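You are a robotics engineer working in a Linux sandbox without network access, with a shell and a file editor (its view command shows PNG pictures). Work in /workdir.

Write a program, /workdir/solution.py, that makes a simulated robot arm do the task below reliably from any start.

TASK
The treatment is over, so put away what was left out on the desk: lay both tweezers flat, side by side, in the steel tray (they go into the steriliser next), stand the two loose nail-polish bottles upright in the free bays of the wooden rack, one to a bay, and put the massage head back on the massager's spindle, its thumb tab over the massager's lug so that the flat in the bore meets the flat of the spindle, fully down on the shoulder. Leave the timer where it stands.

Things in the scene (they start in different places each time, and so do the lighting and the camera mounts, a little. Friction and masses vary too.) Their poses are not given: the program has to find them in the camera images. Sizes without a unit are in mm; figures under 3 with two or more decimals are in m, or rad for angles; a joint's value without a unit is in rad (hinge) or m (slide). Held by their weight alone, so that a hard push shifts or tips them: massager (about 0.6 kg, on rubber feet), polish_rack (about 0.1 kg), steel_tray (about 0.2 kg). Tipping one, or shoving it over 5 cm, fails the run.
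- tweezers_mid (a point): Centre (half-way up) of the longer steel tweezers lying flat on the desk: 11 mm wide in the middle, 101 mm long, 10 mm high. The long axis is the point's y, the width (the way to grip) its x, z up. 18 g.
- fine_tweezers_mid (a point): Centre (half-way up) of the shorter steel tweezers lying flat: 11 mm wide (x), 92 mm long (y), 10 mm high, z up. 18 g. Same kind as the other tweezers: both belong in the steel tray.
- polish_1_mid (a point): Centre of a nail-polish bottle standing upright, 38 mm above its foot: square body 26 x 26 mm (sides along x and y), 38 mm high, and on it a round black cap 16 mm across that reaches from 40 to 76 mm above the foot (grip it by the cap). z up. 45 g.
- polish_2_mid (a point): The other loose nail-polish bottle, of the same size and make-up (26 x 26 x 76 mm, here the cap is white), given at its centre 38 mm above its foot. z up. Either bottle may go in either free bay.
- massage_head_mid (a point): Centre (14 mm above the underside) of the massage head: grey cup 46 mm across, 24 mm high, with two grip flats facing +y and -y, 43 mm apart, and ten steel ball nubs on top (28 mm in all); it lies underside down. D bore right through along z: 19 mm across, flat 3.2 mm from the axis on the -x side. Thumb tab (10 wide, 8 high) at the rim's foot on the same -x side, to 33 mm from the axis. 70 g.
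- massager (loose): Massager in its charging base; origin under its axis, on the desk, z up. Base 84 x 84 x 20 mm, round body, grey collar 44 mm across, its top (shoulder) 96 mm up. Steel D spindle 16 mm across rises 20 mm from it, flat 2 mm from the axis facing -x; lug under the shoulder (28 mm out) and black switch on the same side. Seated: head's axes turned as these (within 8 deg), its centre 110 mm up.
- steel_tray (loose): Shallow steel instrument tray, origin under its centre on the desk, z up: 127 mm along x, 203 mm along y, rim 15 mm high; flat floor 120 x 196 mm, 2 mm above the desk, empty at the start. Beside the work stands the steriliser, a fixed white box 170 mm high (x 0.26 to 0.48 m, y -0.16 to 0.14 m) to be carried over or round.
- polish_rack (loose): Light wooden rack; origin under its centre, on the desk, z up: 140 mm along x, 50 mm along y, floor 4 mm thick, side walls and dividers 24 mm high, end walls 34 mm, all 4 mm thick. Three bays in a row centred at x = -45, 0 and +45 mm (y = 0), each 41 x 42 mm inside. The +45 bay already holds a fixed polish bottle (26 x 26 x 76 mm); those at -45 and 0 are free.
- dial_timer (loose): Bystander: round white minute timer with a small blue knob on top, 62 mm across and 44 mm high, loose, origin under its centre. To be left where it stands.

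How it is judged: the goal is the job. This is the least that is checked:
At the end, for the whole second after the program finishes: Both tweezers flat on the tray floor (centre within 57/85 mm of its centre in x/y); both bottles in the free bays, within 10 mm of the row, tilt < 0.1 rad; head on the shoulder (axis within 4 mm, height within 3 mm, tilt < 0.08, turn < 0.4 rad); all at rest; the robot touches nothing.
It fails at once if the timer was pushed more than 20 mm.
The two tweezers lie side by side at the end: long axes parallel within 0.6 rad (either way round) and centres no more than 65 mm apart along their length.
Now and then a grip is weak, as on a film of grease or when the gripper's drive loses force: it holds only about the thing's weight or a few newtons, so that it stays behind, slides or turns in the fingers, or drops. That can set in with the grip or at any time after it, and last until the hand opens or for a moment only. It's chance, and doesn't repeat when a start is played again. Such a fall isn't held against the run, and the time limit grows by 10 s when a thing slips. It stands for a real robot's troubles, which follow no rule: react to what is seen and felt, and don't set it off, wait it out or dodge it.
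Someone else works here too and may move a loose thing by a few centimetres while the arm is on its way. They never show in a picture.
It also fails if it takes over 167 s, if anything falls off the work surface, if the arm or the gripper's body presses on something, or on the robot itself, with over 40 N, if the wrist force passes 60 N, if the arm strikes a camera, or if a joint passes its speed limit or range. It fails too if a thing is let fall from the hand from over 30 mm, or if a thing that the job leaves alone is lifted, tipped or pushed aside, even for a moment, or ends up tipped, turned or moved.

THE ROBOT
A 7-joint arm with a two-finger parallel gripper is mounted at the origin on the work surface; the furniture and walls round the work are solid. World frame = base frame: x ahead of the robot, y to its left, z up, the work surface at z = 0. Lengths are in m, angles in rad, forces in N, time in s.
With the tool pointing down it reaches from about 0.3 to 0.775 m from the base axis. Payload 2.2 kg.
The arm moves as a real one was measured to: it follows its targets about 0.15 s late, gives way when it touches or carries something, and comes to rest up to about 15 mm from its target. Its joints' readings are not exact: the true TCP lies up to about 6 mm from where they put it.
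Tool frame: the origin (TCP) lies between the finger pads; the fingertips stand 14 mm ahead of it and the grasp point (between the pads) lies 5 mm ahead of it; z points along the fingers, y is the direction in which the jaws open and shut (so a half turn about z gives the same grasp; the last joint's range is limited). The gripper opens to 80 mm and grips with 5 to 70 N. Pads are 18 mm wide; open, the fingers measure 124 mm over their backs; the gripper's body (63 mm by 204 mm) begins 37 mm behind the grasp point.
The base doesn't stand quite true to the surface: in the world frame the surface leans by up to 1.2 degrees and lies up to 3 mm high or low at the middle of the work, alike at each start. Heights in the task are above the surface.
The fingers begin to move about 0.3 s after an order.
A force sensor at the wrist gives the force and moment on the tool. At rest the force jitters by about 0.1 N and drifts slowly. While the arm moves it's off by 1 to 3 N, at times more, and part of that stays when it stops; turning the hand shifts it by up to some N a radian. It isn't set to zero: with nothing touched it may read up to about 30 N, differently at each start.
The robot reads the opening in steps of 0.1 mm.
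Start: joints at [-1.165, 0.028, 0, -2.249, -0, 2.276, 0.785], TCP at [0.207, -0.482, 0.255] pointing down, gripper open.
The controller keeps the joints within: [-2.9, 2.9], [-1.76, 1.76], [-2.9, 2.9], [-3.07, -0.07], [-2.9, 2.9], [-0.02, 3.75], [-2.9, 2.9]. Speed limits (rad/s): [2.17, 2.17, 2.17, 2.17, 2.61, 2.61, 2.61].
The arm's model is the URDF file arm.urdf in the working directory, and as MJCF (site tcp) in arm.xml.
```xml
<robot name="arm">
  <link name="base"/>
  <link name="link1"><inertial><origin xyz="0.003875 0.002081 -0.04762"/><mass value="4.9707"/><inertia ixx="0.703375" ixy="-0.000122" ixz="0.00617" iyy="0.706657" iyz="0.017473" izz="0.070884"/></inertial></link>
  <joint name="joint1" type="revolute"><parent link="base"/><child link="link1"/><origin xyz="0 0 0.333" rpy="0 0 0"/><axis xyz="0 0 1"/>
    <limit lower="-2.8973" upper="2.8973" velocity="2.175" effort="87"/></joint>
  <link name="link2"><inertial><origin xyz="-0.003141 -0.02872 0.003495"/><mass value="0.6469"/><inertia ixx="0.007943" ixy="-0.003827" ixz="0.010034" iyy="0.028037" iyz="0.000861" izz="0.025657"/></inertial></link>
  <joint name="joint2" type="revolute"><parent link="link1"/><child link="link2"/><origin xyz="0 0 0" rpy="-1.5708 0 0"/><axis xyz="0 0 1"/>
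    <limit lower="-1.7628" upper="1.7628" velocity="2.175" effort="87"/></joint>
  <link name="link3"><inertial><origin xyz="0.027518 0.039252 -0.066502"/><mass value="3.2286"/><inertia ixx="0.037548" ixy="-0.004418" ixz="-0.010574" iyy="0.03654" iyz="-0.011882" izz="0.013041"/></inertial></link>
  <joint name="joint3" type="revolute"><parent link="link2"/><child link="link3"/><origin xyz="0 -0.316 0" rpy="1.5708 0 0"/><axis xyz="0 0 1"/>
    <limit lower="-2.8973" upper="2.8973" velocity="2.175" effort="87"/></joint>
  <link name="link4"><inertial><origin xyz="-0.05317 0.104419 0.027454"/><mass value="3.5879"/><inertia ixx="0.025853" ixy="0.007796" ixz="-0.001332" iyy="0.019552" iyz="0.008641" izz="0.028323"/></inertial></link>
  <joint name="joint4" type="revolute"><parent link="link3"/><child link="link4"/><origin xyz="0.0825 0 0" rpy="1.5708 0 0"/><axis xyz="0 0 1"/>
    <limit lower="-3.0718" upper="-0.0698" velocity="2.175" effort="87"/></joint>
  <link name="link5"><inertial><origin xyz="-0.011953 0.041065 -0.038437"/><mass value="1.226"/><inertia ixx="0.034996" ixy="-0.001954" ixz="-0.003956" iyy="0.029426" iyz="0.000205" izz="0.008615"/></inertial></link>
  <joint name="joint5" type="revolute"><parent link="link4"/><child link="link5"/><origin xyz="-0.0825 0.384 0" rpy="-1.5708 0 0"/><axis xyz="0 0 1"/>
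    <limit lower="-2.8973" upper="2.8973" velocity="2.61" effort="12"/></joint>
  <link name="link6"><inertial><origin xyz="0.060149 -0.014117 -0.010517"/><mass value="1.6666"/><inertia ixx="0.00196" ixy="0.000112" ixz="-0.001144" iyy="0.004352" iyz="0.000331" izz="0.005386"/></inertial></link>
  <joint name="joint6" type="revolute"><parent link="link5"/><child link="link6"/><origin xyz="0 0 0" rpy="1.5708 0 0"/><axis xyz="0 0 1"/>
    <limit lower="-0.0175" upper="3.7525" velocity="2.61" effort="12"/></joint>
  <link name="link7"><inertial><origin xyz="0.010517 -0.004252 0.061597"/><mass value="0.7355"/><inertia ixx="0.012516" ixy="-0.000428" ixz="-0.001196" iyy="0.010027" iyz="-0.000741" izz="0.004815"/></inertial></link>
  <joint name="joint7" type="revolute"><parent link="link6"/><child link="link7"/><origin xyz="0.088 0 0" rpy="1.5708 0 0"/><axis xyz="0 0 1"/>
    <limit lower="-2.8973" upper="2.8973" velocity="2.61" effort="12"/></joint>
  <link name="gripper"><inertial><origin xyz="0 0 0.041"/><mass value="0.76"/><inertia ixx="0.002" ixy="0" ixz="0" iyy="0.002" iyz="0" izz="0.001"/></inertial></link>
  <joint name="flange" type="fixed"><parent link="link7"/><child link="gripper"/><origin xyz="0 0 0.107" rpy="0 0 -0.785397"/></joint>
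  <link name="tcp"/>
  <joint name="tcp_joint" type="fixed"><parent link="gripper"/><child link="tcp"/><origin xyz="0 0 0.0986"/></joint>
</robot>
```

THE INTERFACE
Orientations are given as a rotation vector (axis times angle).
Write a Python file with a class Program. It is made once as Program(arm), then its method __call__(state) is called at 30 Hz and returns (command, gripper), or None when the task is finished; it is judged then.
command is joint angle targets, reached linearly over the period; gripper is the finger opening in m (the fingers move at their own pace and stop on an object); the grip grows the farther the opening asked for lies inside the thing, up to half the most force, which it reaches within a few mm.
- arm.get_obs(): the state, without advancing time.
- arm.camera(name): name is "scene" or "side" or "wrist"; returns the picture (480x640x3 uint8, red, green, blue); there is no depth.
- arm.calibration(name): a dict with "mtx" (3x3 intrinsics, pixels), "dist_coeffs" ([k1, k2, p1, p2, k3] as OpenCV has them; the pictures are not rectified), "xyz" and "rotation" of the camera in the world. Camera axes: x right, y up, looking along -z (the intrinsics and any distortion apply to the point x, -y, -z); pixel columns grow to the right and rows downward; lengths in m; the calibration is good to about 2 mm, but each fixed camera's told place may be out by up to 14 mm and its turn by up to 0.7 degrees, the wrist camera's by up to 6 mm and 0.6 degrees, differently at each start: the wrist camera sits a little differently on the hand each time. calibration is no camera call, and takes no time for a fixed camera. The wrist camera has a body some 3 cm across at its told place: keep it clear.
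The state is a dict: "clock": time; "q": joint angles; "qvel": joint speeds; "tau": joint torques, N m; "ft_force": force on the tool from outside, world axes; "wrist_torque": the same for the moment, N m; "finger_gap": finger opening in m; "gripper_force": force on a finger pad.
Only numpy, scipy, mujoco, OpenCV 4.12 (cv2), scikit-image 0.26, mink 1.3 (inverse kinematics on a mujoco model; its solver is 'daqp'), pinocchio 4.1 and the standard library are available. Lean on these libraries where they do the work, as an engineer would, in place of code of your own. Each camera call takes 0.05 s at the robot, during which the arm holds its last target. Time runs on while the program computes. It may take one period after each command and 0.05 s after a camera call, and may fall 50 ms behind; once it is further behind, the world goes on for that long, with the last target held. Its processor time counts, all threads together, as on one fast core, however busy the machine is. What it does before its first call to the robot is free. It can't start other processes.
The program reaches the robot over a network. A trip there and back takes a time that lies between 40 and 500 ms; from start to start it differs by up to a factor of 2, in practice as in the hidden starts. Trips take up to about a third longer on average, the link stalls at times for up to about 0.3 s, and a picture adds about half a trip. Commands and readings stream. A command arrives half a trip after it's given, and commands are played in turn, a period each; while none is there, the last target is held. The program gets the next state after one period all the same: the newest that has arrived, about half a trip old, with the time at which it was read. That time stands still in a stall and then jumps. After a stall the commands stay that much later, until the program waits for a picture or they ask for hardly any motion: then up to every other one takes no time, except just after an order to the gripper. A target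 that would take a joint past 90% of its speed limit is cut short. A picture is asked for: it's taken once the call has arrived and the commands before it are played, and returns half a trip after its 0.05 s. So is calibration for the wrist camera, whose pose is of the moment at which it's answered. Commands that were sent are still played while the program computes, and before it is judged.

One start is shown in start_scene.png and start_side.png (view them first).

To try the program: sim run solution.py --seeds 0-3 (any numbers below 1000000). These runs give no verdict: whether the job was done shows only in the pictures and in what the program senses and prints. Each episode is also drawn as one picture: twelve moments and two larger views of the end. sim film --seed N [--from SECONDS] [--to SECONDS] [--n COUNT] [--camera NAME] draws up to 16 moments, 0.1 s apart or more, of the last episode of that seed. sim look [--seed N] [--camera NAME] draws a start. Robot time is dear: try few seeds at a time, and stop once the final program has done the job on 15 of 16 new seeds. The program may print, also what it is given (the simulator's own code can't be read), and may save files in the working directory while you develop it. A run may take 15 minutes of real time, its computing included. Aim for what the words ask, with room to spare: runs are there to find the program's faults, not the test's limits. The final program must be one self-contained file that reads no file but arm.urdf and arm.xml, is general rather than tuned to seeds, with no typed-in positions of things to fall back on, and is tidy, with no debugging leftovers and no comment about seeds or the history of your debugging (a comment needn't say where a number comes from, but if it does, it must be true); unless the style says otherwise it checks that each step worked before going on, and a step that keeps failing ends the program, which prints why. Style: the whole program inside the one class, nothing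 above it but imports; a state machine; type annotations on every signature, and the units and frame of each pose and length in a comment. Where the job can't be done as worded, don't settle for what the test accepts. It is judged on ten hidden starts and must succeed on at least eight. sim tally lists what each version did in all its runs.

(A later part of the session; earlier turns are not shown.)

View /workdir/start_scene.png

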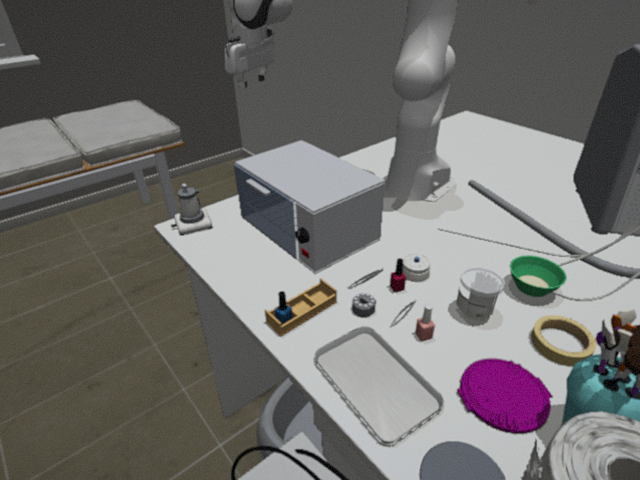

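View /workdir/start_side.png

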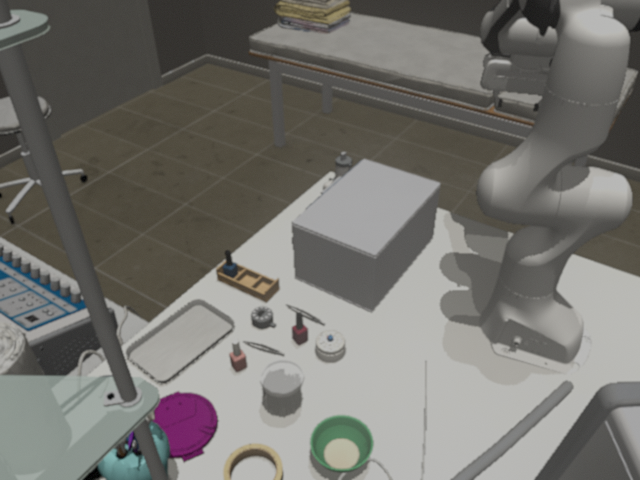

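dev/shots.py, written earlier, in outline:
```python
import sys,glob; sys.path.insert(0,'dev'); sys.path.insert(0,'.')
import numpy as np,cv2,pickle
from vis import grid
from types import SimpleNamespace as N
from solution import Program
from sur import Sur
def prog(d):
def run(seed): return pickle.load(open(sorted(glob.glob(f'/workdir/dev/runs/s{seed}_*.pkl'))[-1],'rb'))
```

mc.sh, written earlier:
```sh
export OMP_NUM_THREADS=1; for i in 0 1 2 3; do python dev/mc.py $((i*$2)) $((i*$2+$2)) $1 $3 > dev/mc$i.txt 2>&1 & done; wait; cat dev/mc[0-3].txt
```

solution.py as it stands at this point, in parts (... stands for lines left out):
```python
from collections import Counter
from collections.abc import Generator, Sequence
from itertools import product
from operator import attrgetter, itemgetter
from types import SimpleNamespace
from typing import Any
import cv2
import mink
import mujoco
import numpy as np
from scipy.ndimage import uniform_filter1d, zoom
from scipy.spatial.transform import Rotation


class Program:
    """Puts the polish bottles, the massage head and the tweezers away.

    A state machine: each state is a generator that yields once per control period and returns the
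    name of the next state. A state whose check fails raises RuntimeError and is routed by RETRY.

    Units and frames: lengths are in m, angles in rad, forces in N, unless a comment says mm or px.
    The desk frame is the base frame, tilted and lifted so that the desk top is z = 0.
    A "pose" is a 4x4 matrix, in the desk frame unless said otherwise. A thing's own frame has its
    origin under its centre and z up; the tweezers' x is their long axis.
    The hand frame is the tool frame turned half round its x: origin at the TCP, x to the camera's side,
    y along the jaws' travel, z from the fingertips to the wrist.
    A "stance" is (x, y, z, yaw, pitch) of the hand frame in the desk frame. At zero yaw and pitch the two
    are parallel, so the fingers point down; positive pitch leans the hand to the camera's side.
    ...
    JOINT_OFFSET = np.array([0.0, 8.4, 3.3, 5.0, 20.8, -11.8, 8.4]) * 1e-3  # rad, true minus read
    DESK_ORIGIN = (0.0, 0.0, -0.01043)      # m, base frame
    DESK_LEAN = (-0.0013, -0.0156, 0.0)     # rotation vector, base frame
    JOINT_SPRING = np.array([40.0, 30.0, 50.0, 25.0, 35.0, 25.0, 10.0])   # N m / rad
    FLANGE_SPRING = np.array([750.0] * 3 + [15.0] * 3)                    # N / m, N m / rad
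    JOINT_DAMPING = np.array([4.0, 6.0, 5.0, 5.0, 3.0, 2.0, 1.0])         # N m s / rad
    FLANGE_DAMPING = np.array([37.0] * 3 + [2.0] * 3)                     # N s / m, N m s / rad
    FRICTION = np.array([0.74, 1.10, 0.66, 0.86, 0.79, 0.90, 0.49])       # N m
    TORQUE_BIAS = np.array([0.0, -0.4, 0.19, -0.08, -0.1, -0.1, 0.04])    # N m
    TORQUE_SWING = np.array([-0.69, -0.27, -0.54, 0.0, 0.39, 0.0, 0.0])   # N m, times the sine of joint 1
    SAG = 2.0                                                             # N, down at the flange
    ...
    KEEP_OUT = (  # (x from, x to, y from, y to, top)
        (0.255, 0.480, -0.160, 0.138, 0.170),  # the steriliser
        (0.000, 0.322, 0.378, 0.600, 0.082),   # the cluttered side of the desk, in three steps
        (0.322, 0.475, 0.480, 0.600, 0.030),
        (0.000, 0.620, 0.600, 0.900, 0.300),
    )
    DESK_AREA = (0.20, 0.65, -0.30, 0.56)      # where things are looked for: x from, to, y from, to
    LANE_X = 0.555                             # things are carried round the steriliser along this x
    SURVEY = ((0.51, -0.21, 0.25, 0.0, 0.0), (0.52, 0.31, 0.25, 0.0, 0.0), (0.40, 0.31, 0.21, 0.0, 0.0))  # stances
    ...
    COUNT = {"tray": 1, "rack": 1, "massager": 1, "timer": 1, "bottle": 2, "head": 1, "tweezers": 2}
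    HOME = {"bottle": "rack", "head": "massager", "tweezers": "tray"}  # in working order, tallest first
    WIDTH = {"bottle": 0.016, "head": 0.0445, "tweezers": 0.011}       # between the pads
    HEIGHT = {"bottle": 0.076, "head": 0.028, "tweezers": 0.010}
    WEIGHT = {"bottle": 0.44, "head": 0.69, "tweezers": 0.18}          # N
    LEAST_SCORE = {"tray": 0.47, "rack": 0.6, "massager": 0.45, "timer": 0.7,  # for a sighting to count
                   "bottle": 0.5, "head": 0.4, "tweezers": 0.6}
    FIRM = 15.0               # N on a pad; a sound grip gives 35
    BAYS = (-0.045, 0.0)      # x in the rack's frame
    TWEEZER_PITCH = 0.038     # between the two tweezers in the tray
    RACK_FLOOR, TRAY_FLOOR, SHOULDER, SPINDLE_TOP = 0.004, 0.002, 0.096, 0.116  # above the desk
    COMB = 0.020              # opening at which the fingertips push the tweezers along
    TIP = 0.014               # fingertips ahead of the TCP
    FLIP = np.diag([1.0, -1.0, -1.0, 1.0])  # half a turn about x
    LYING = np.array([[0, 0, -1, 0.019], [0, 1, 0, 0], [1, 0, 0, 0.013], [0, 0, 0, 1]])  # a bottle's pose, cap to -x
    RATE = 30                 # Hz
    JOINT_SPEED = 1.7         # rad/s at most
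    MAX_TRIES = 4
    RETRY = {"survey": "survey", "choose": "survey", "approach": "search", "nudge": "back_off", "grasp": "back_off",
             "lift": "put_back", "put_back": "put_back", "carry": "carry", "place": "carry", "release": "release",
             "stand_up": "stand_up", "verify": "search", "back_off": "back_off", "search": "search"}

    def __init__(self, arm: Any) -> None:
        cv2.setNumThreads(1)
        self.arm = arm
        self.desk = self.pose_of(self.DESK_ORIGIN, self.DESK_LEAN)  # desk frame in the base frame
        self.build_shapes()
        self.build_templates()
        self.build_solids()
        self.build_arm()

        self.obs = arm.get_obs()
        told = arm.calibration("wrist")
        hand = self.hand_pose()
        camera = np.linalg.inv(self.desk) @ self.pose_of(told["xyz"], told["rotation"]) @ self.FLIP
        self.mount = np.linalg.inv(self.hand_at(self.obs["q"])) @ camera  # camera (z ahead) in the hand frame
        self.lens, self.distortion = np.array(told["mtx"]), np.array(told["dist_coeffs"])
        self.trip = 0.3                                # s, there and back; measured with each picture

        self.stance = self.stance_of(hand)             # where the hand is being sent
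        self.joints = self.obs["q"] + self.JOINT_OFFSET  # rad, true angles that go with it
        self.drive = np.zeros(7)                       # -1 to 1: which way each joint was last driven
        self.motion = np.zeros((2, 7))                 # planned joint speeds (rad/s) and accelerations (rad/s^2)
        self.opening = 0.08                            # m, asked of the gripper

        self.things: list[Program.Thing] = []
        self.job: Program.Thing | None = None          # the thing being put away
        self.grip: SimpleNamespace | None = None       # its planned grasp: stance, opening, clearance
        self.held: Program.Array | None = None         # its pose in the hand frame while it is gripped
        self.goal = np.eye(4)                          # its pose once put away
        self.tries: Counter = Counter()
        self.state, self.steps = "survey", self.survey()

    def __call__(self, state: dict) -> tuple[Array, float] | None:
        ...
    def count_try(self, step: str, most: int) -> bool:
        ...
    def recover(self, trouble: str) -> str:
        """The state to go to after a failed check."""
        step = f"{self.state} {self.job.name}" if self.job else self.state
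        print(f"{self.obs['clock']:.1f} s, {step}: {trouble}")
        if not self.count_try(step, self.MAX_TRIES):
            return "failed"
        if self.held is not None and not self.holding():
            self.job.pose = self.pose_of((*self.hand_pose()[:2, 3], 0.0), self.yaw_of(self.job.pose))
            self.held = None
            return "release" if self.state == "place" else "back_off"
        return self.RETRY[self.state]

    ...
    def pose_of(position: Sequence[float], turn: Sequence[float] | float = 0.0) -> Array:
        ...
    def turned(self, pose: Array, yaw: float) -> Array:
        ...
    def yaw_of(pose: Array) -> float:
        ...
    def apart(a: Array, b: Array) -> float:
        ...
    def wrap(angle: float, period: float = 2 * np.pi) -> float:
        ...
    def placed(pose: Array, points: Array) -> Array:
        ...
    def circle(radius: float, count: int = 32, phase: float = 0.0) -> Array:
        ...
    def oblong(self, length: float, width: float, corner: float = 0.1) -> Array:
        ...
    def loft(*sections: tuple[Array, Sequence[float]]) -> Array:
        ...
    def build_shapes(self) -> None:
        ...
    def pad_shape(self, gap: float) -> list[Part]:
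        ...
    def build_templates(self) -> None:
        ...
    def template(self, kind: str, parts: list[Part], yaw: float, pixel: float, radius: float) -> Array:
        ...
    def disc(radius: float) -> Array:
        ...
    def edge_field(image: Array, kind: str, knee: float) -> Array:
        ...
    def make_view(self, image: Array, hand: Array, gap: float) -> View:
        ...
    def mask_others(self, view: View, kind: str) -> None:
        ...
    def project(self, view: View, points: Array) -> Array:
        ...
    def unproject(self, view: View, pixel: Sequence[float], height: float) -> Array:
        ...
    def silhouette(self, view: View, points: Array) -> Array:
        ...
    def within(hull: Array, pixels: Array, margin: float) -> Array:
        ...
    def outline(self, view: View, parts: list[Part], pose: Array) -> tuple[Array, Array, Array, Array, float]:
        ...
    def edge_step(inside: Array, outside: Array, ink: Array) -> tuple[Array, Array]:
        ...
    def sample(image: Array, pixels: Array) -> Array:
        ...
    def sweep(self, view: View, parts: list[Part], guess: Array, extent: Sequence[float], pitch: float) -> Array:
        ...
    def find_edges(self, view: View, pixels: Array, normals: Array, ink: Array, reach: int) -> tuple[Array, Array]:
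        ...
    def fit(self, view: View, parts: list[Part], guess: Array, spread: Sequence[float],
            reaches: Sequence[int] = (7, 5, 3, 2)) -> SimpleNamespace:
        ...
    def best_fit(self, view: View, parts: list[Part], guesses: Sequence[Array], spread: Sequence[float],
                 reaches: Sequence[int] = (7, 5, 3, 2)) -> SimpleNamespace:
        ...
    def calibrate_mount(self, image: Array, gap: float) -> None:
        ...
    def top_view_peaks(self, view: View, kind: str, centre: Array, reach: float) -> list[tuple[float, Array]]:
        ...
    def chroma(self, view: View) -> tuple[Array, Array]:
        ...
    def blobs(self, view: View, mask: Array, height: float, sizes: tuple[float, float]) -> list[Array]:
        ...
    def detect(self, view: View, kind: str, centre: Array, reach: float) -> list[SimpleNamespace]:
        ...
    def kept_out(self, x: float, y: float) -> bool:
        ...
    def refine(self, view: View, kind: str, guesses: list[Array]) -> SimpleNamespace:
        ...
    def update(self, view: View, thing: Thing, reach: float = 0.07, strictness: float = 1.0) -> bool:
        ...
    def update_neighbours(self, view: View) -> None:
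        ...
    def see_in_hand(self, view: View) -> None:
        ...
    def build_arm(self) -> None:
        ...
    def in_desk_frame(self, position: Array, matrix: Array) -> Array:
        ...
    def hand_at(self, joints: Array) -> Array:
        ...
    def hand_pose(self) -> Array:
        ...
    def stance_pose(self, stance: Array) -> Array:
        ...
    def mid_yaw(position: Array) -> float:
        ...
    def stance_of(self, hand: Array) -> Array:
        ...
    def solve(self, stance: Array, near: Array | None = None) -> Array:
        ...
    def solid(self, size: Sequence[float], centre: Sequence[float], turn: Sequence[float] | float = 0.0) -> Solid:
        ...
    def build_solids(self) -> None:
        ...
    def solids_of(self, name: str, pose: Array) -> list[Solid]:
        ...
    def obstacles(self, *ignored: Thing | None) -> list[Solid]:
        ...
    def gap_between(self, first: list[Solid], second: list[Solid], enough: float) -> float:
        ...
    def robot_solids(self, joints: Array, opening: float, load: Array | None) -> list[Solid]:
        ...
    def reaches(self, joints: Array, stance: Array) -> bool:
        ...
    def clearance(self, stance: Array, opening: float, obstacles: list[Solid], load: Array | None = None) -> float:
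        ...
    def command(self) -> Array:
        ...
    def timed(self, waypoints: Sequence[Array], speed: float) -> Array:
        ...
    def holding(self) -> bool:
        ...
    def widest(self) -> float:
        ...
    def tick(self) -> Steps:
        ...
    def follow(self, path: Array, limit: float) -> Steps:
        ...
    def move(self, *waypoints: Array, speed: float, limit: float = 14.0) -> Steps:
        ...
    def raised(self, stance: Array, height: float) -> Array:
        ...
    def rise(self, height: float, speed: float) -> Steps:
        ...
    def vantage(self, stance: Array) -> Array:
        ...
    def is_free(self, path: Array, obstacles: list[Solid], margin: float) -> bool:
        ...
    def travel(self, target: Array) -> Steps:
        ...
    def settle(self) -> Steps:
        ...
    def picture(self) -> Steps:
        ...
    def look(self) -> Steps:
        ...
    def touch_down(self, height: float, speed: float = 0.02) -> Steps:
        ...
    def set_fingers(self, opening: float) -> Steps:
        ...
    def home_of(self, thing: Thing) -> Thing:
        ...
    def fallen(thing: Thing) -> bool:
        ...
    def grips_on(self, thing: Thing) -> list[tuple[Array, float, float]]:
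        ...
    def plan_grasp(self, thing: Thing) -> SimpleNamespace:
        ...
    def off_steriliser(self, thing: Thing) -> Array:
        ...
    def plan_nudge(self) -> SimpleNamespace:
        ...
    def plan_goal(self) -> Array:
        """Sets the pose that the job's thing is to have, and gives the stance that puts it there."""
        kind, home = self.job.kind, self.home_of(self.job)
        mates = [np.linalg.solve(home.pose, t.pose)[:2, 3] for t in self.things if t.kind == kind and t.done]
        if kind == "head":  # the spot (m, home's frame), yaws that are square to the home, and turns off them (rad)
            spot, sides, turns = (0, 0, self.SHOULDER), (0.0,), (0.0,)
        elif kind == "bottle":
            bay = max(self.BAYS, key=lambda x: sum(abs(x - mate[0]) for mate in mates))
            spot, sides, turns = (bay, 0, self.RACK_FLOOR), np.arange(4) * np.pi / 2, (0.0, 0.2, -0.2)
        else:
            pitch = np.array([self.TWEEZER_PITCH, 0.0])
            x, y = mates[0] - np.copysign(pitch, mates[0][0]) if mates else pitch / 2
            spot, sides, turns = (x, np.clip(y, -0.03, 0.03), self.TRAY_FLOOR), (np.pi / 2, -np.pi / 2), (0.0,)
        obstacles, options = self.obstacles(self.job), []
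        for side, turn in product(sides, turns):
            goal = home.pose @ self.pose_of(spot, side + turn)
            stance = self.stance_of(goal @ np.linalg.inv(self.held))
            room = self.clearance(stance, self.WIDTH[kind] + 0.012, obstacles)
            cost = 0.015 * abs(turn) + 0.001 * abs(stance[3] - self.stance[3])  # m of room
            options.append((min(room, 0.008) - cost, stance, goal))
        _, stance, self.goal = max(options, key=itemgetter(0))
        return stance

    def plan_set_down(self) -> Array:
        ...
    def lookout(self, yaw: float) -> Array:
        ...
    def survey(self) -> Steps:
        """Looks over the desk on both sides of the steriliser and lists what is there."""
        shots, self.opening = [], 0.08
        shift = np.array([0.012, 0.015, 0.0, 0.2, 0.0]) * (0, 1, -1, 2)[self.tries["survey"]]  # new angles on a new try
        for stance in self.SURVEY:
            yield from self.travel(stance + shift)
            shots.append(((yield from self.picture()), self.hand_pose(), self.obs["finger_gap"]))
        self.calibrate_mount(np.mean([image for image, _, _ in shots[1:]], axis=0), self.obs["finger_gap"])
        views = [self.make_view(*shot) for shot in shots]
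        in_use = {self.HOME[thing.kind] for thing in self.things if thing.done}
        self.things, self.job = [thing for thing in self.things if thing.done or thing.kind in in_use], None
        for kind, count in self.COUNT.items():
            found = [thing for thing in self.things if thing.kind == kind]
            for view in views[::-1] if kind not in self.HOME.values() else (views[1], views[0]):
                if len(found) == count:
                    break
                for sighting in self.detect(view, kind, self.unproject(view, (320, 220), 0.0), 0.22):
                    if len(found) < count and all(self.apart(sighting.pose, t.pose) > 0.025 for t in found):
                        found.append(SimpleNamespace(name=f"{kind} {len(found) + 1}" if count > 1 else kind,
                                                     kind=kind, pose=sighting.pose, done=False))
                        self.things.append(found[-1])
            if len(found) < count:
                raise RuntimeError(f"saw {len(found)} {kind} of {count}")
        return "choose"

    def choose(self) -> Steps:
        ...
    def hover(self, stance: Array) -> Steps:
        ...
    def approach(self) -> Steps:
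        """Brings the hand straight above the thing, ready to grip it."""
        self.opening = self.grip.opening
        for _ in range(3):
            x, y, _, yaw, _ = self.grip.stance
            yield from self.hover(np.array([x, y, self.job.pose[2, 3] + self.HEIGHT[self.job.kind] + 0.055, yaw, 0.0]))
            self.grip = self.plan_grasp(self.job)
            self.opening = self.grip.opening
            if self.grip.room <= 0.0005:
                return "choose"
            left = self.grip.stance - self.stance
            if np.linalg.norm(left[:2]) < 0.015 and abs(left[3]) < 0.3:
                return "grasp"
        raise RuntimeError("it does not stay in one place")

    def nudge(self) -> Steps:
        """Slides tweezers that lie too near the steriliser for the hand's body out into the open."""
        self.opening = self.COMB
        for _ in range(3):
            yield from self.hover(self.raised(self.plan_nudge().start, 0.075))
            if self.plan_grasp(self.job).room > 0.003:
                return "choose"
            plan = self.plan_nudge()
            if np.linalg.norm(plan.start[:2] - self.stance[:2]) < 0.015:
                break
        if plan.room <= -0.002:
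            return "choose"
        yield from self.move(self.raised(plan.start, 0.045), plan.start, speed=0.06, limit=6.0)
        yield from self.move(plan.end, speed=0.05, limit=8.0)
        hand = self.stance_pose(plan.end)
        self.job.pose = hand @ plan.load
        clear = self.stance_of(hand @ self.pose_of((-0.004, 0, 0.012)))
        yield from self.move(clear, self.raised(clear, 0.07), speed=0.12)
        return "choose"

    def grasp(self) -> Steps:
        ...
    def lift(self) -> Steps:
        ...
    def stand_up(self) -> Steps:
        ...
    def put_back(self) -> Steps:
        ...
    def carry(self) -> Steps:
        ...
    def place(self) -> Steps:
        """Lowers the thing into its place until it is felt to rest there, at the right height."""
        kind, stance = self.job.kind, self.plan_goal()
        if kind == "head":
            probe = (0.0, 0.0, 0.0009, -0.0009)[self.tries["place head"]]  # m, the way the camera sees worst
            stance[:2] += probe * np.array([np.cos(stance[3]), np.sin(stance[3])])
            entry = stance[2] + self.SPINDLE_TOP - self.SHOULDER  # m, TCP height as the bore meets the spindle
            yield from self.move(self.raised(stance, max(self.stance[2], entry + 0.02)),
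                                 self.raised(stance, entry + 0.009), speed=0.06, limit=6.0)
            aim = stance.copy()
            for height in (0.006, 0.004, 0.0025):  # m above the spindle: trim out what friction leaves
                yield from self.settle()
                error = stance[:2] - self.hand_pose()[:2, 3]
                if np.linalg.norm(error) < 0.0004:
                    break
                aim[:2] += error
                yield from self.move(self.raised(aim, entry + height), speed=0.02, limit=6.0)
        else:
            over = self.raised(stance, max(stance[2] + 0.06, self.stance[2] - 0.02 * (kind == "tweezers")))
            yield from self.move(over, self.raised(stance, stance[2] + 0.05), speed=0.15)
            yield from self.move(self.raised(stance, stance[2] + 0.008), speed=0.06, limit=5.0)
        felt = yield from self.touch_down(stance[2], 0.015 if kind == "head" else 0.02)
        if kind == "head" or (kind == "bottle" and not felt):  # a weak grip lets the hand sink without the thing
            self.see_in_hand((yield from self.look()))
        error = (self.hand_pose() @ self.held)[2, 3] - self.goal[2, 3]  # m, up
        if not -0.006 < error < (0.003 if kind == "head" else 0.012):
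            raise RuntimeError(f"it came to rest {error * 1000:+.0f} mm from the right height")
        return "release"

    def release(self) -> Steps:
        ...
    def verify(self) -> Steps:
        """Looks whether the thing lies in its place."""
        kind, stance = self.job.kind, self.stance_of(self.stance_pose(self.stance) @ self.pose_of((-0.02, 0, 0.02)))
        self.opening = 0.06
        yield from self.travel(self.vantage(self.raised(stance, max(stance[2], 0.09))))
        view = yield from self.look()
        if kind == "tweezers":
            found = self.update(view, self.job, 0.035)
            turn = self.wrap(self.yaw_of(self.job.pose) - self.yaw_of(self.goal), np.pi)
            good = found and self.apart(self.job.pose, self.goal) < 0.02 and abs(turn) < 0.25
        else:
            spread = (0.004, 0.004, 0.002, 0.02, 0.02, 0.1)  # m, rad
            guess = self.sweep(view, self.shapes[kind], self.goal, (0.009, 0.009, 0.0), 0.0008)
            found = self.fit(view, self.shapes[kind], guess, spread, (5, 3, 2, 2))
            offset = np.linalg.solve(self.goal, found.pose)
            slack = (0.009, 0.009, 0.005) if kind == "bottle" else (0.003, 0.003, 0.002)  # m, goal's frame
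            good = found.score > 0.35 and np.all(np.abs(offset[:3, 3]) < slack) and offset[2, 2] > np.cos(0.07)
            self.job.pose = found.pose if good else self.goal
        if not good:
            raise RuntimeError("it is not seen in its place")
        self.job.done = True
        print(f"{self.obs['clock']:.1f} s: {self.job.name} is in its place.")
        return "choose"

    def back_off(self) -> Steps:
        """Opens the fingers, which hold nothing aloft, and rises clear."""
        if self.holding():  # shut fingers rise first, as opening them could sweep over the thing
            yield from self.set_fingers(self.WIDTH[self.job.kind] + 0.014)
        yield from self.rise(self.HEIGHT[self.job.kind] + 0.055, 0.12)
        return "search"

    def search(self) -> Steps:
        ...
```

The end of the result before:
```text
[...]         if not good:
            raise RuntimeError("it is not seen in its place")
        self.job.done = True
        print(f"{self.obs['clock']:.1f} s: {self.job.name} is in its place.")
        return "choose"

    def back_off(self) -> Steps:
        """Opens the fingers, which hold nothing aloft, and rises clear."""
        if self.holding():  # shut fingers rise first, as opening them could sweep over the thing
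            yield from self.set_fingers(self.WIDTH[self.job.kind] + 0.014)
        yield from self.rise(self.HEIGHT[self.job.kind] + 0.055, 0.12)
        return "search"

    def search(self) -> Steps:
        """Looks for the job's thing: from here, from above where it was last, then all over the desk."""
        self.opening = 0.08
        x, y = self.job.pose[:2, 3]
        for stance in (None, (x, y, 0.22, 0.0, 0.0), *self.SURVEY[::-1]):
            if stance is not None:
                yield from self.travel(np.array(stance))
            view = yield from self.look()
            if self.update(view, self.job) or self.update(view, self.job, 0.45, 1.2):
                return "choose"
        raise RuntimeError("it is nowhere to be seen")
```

```bash
cd /workdir && python - <<'E'
s=open('solution.py').read()
def rep(a,b,n=1):
    global s
    assert s.count(a)==n,(a,s.count(a)); s=s.replace(a,b)
rep('''    name of the next state. A state whose check fails raises RuntimeError and is routed by RETRY.

    Units and frames: lengths are in m, angles in rad, forces in N, unless a comment says mm or px.
''','''    name of the next state. After the survey, each thing goes through choose, approach, grasp, lift,
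    carry, place, release and verify. A state whose check fails raises RuntimeError and is routed by
    RETRY; one that fails MAX_TRIES times on the same thing ends the program.

    Units and frames: lengths are in m, speeds in m/s, angles in rad and forces in N, unless a comment
    says mm or px. "Room" is the least distance (m) between the robot and anything else.
''')
rep('''    LYING = np.array([[0, 0, -1, 0.019], [0, 1, 0, 0], [1, 0, 0, 0.013], [0, 0, 0, 1]])  # a bottle's pose, cap to -x
''','''    # pose of a bottle that lies with its cap to -x, in a frame on the desk under the middle of its body
    LYING = np.array([[0, 0, -1, 0.019], [0, 1, 0, 0], [1, 0, 0, 0.013], [0, 0, 0, 1]])
''')
rep("# its planned grasp: stance, opening, clearance","# its planned grasp: stance, opening (m), room (m)")
rep('''        self.stance = self.stance_of(hand)             # where the hand is being sent
        self.joints = self.obs["q"] + self.JOINT_OFFSET  # rad, true angles that go with it
        self.drive = np.zeros(7)                       # -1 to 1: which way each joint was last driven
        self.motion = np.zeros((2, 7))                 # planned joint speeds (rad/s) and accelerations (rad/s^2)
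        self.opening = 0.08                            # m, asked of the gripper
''','''        self.stance = self.stance_of(hand)                # where the hand is being sent
        self.joints = self.obs["q"] + self.JOINT_OFFSET   # rad, true angles that go with it
        self.drive = np.zeros(7)                          # -1 to 1: which way each joint was last driven
        self.motion = np.zeros((2, 7))                    # planned joint speeds (rad/s) and accelerations (rad/s^2)
        self.opening = 0.08                               # m, asked of the gripper
''')
rep('''        self.trip = 0.3                                # s,''','''        self.trip = 0.3  # s,''')
rep('''            self.job.pose = self.pose_of((*self.hand_pose()[:2, 3], 0.0), self.yaw_of(self.job.pose))
''','''            self.job.pose = self.pose_of((*self.hand_pose()[:2, 3], 0.0))  # dropped: it is sought under the hand first
''')
rep('''        clear = self.stance_of(hand @ self.pose_of((-0.004, 0, 0.012)))
''','''        clear = self.stance_of(hand @ self.pose_of((-0.004, 0, 0.012)))  # m, hand frame: back and up
''')
rep('''        kind, stance = self.job.kind, self.stance_of(self.stance_pose(self.stance) @ self.pose_of((-0.02, 0, 0.02)))
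        self.opening = 0.06
''','''        kind, self.opening = self.job.kind, 0.06
        stance = self.stance_of(self.stance_pose(self.stance) @ self.pose_of((-0.02, 0, 0.02)))  # m, hand frame
''')
rep('''            left = self.grip.stance - self.stance
''','''            left = self.grip.stance - self.stance  # m, rad
''')
rep('''        """Opens the fingers, which hold nothing aloft, and rises clear."""
''','''        """Lets go of the thing, which by now rests on something or is gone, and rises clear."""
''')
rep('''            for view in views[::-1] if kind not in self.HOME.values() else (views[1], views[0]):
''','''            for view in (views[1], views[0]) if kind in self.HOME.values() else views[::-1]:  # best view first
''')
rep('''            over = self.raised(stance, max(stance[2] + 0.06, self.stance[2] - 0.02 * (kind == "tweezers")))
''','''            over = self.raised(stance, max(stance[2] + 0.06, self.stance[2]))
''')
rep('''        else:
            over = self''','''        else:
            over = self''')
rep('''        if kind == "head":
            probe = (0.0, 0.0, 0.0009, -0.0009)[self.tries["place head"]]  # m, the way the camera sees worst
''','''        if kind == "head":  # late tries aim a little off, along the hand's x, which the camera measures worst
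            probe = (0.0, 0.0, 0.0009, -0.0009)[self.tries["place head"]]  # m
''')
open('solution.py','w').write(s)
E
awk 'length>120' solution.py; sed -n '/def detect/,/def see_in_hand/p' solution.py | head -120; bash dev/mc.sh 0 10; export OMP_NUM_THREADS=1; cat dev/t6.py | head -30
```

```text
    def detect(self, view: View, kind: str, centre: Array, reach: float) -> list[SimpleNamespace]:
        """All convincing sightings of a kind within reach (m) of a centre (m, desk frame), best first."""
        self.mask_others(view, kind)
        parts, sightings = self.shapes[kind], []
        flat = (0.01, 0.01, 0.0, 0.0, 0.0, 0.3)  # m, rad: how far a first guess may be out
        if kind == "bottle":
            redness, yellowness = self.chroma(view)
            mask = (redness > 0.17) & (yellowness < 0.45 * redness) & (yellowness > -0.65 * redness)
            for spot in self.blobs(view, mask, 0.020, (200e-6, 2200e-6)):
                if np.linalg.norm(spot[:2, 3] - centre[:2]) < reach:
                    guesses = [self.turned(spot, yaw) for yaw in (-0.5, 0.0, 0.5)]
                    if self.state == "search" or (self.job and self.fallen(self.job)):
                        guesses += [self.turned(spot, k * np.pi / 8) @ self.LYING for k in range(16)]
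                    sightings.append(self.best_fit(view, parts, guesses, flat, (10, 7, 4, 2)))
        elif kind == "timer":
            redness, yellowness = self.chroma(view)
            for spot in self.blobs(view, (redness < -0.15) & (yellowness < -0.17), 0.038, (50e-6, 330e-6)):
                round_it = self.project(view, self.placed(spot, self.loft((self.circle(17), (33,)))))
                ring = cv2.remap(view.tones, round_it[None].astype(np.float32), None, cv2.INTER_LINEAR)[0]
                score = np.mean((ring[:, 0] > 40) & (np.abs(ring[:, 2] - np.median(view.tones[::8, ::8, 2])) < 0.07))
                sightings.append(SimpleNamespace(pose=spot, score=score, seen=1.0))
        elif kind == "tweezers":
            for value, pose in self.top_view_peaks(view, kind, centre, reach):
                offsets = [np.linalg.solve(other.pose, pose)[:2, 3] for other in sightings]
                if not any(abs(along) < 0.08 and abs(across) < 0.014 for along, across in offsets):
                    sightings.append(SimpleNamespace(pose=pose, score=value, seen=1.0))
        else:
            peaks = self.top_view_peaks(view, kind, centre, reach)
            guesses = [pose for value, pose in peaks if value > max(0.15, 0.7 * peaks[0][0])]
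            if guesses:
                sightings.append(self.refine(view, kind, guesses))
        sightings = [s for s in sightings
                     if s.score > self.LEAST_SCORE[kind] and s.seen > 0.45 and not self.kept_out(*s.pose[:2, 3])]
        return sorted(sightings, key=attrgetter("score"), reverse=True)

    def kept_out(self, x: float, y: float) -> bool:
        """Whether a point (m, desk frame) lies well inside a keep-out zone, where a sighting can only be false."""
        return any(x0 < x < x1 - 0.015 and y0 < y < y1 - 0.015 for x0, x1, y0, y1, _ in self.KEEP_OUT)

    def refine(self, view: View, kind: str, guesses: list[Array]) -> SimpleNamespace:
        """Fits the best of the coarse poses and settles which way round the thing stands."""
        parts = self.shapes[kind]
        spread = (0.01, 0.01, 0.0, 0.0, 0.0, 0.15)  # m, rad
        if kind == "massager":
            found = self.best_fit(view, parts[:3], guesses, (*spread[:5], 0.0))
        else:
            turns = np.arange(4) * np.pi / 20 if kind == "head" else (-0.035, 0.0, 0.035)
            guesses = [self.sweep(view, parts, self.turned(guess, turn), (0.014, 0.014, 0.0), 0.0012)
                       for guess in guesses for turn in turns]
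            found = self.best_fit(view, parts, guesses, spread)
        if kind == "rack":  # its +x bay holds the blue bottle
            redness, _ = self.chroma(view)
            bays = np.array([self.loft((self.oblong(20, 20, 5) + (x, 0), (20, 36))) for x in (45, -45)])
            where = self.project(view, self.placed(found.pose, bays)).astype(np.float32)
            taken, free = np.percentile(cv2.remap(redness, where, None, cv2.INTER_LINEAR), 25, axis=1)
            if min(taken, free) > -0.1:
                found.score = 0.0
            elif free < taken:
                found = self.fit(view, parts, self.turned(found.pose, np.pi), spread)
        if kind in ("head", "massager") and found.score > 0.2:
            symmetry = 10 if kind == "head" else 4  # of the ring of nubs, of the square base
            fine = np.linspace(-0.1, 0.1, 3) if kind == "head" else np.linspace(-0.8, 0.8, 25)
            for turns in (fine, np.arange(symmetry) * 2 * np.pi / symmetry, (-0.04, 0.0, 0.04)):
                found = self.best_fit(view, parts, [self.turned(found.pose, turn) for turn in turns], spread, (4, 2))
            if kind == "massager":  # let it lean, so that the camera's own small tilt does not displace the spindle
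                spread = (0.01, 0.01, 0.0005, 0.006, 0.006, 0.15)
            found = self.fit(view, parts, found.pose, spread, (3, 2, 2))
        return found

    def update(self, view: View, thing: Thing, reach: float = 0.07, strictness: float = 1.0) -> bool:
        """Looks for a thing within reach (m) of where it was, and notes where it is now."""
        middle = self.pose_of((0, 0, 0.019))  # of a bottle's body, however it lies
        mates = [other.pose @ middle for other in self.things if other.kind == thing.kind and other is not thing]
        sightings = self.detect(view, thing.kind, thing.pose[:3, 3], reach)
        for sighting in sorted(sightings, key=lambda s: 3 * self.apart(s.pose, thing.pose) - s.score):
            if (sighting.score < strictness * self.LEAST_SCORE[thing.kind]
                    or any(self.apart(sighting.pose @ middle, mate) < 0.02 for mate in mates)):
                continue
            before, thing.pose = thing.pose, sighting.pose
            if thing.kind == "tray" and before[:2, 0] @ thing.pose[:2, 0] < 0:  # it looks the same either way round
                thing.pose = self.turned(thing.pose, np.pi)
            for content in self.things:
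                if content.done and self.HOME[content.kind] == thing.kind:
                    content.pose = thing.pose @ np.linalg.solve(before, content.pose)
            return True
        return False

    def update_neighbours(self, view: View) -> None:
        """Checks on the other things that are in full view, as any of them may have been moved."""
        for thing in self.things:
            points = self.placed(thing.pose, np.vstack([part[0] for part in self.shapes[thing.kind]]))
            pixels = self.project(view, points)
            shown = np.all((pixels > 0) & (pixels < (640, 480)), axis=1)
            for hull in view.fingers:
                shown &= ~self.within(hull, pixels, 0.0)
            if thing is not self.job and not thing.done and shown.mean() > 0.9:
                self.update(view, thing, 0.055, 1.3)

    def see_in_hand(self, view: View) -> None:
3 None None 1.6 [('bottle1', 12, 0.0), ('bottle2', 12, 0.0), ('tweezers2', 12, 0.0), ('head', 1, -0.8), ('PLACE', 1), ('nudge', 5), ('tweezers1', 10, 0.0)]
{'tight': np.int64(1), 'round': 8, 'n': 10, 'bad': 0, 'tightplace': 1}
{'tight': np.int64(0), 'round': 6, 'n': 10, 'bad': 0}
{'tight': 0, 'round': 2, 'n': 10, 'bad': 0}
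{'tight': 0, 'round': 2, 'n': 10, 'bad': 0}
import sys,time; sys.path.insert(0,'dev')
from shots import *
for seed in map(int,sys.argv[1:]):
    d=run(seed); P=prog(d)
    for s in d['shots']:
        v=restore(P,s)
        if s['held'] is not None and P.job.kind!='tweezers':
            fits=[]; f0=P.fit
            def f(*a,**k): r=f0(*a,**k); fits.append(r); return r
            P.fit=f; t=time.time()
            try: P.see_in_hand(v)
            except RuntimeError as e: print(e)
            del P.fit
            print(seed,s['state'],s['job'],s['held'][:3,3]*1000,'->',P.held[:3,3]*1000,round(P.held[0,2],3),f'firm {fits[0].score:.2f} slid {fits[-1].score:.2f}',(fits[-1].pose-fits[0].pose)[:3,3]*1000,round(time.time()-t,2))
        if s['state'] in('approach','nudge'):
            b=[t.pose for t in P.things]; t0=time.time(); P.update_neighbours(v); print(seed,'   neighbours',round(time.time()-t0,2),[(t.name,round(P.apart(t.pose,p)*1000,1)) for t,p in zip(P.things,b) if t.pose is not p])
```

```bash
cd /workdir && cat > dev/t11.py <<'E'
import sys,time; sys.path.insert(0,'dev')
from shots import *
for seed in sys.argv[1:]:
    d=run(seed); P=prog(d)
    for s in d['shots']:
        if s['held'] is not None and s['job']=='head':
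            out=[]
            for err in (0,-.12,.12):
                v=restore(P,s); P.held=P.turned(s['held'],err); t=time.time(); P.see_in_hand(v); out.append((P.held[:3,3]*1000).round(1).tolist()+[round(P.yaw_of(P.held),3)])
            print(seed,s['state'],round(P.yaw_of(s['held']),3),out,round(time.time()-t,2))
E
OMP_NUM_THREADS=1 python dev/t11.py 5 6 7 8 40 41 42 43 44
```

```text
5 lift 0.0 [[-5.3, -0.1, -19.2, 0.009], [-5.3, -0.1, -19.2, 0.009], [-5.3, -0.1, -19.2, 0.01]] 0.4
5 carry 0.009 [[-5.3, -0.1, -19.3, 0.01], [-5.3, -0.1, -19.3, 0.009], [-5.3, -0.1, -19.3, 0.01]] 0.38
5 place 0.01 [[-5.2, -0.1, -19.3, 0.009], [-5.2, -0.1, -19.3, 0.009], [-5.2, -0.1, -19.3, 0.01]] 0.37
6 lift 0.0 [[-0.1, -0.0, -19.2, 0.017], [-0.1, -0.0, -19.2, 0.016], [-0.1, -0.0, -19.2, 0.017]] 0.14
6 carry 0.016 [[-0.1, -0.1, -19.2, 0.017], [-0.1, -0.1, -19.2, 0.016], [-0.1, -0.1, -19.2, 0.017]] 0.12
6 place 0.017 [[0.0, -0.1, -19.3, 0.016], [0.0, -0.1, -19.3, 0.016], [0.0, -0.1, -19.3, 0.017]] 0.43
7 lift 0.0 [[5.4, -0.1, -25.9, -0.005], [5.4, -0.1, -25.9, -0.009], [5.4, -0.1, -25.9, 0.006]] 0.38
7 carry -0.003 [[5.2, 0.2, -26.0, -0.022], [5.3, 0.1, -26.0, -0.012], [5.3, 0.1, -26.0, 0.006]] 0.37
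7 place 0.002 [[5.3, 0.1, -26.0, -0.021], [5.3, 0.1, -26.0, -0.011], [5.3, 0.1, -26.0, 0.005]] 0.38
8 lift 0.0 [[-0.7, -0.1, -25.9, -0.001], [-0.7, -0.1, -25.9, -0.001], [-0.7, -0.1, -25.9, -0.0]] 0.16
8 carry -0.001 [[-0.8, -0.1, -26.0, 0.002], [-0.8, -0.1, -26.0, 0.002], [-0.8, -0.1, -26.0, 0.002]] 0.12
8 place 0.002 [[-0.8, -0.1, -26.0, -0.0], [-0.8, -0.1, -26.0, -0.001], [-0.8, -0.1, -26.0, -0.0]] 0.38
40 lift 0.0 [[0.0, -0.1, -19.2, 0.009], [0.0, -0.2, -19.2, -0.0], [0.0, -0.1, -19.2, 0.012]] 0.38
40 carry 0.007 [[-0.1, -0.1, -19.3, 0.004], [-0.1, -0.1, -19.3, -0.001], [-0.1, -0.1, -19.3, 0.012]] 0.37
40 place 0.006 [[-0.1, -0.2, -19.3, 0.007], [-0.0, -0.2, -19.3, -0.0], [-0.1, -0.1, -19.3, 0.011]] 0.37
41 lift 0.0 [[-4.6, -0.0, -19.3, -0.022], [-4.6, -0.0, -19.3, -0.014], [-4.6, -0.0, -19.3, 0.005]] 0.37
41 carry -0.003 [[-4.6, -0.0, -19.4, -0.01], [-4.6, -0.0, -19.4, -0.016], [-4.6, 0.0, -19.4, 0.008]] 0.37
41 place -0.009 [[-4.5, -0.1, -19.5, -0.005], [-4.5, -0.0, -19.4, -0.01], [-4.5, -0.1, -19.4, 0.005]] 0.38
42 lift 0.55 [[-0.2, -0.1, -19.1, 0.552], [-0.2, -0.1, -19.1, 0.551], [-0.2, -0.1, -19.1, 0.553]] 0.38
42 carry 0.552 [[-0.3, -0.0, -19.2, 0.551], [-0.3, -0.0, -19.2, 0.55], [-0.3, -0.0, -19.2, 0.553]] 0.12
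42 place 0.551 [[-0.2, -0.1, -19.2, 0.553], [-0.2, -0.1, -19.2, 0.551], [-0.2, -0.1, -19.2, 0.554]] 0.38
43 lift 0.549 [[-0.2, -0.1, -19.2, 0.546], [-0.2, -0.1, -19.2, 0.545], [-0.2, -0.1, -19.2, 0.547]] 0.39
43 carry 0.546 [[-0.2, -0.1, -19.2, 0.545], [-0.2, -0.1, -19.2, 0.543], [-0.2, -0.1, -19.2, 0.547]] 0.38
43 place 0.545 [[-0.3, -0.1, -19.3, 0.546], [-0.3, -0.1, -19.3, 0.545], [-0.3, -0.1, -19.3, 0.546]] 0.38
44 lift -0.001 [[0.1, -0.0, -19.2, 0.005], [0.1, -0.0, -19.2, 0.004], [0.1, -0.0, -19.2, 0.007]] 0.37
44 carry 0.005 [[-0.1, 0.1, -19.2, 0.003], [-0.1, 0.1, -19.2, 0.002], [-0.1, 0.1, -19.2, 0.004]] 0.37
44 place 0.003 [[-0.1, 0.1, -19.3, 0.003], [-0.1, 0.1, -19.3, 0.001], [-0.1, 0.1, -19.3, 0.006]] 0.37
```

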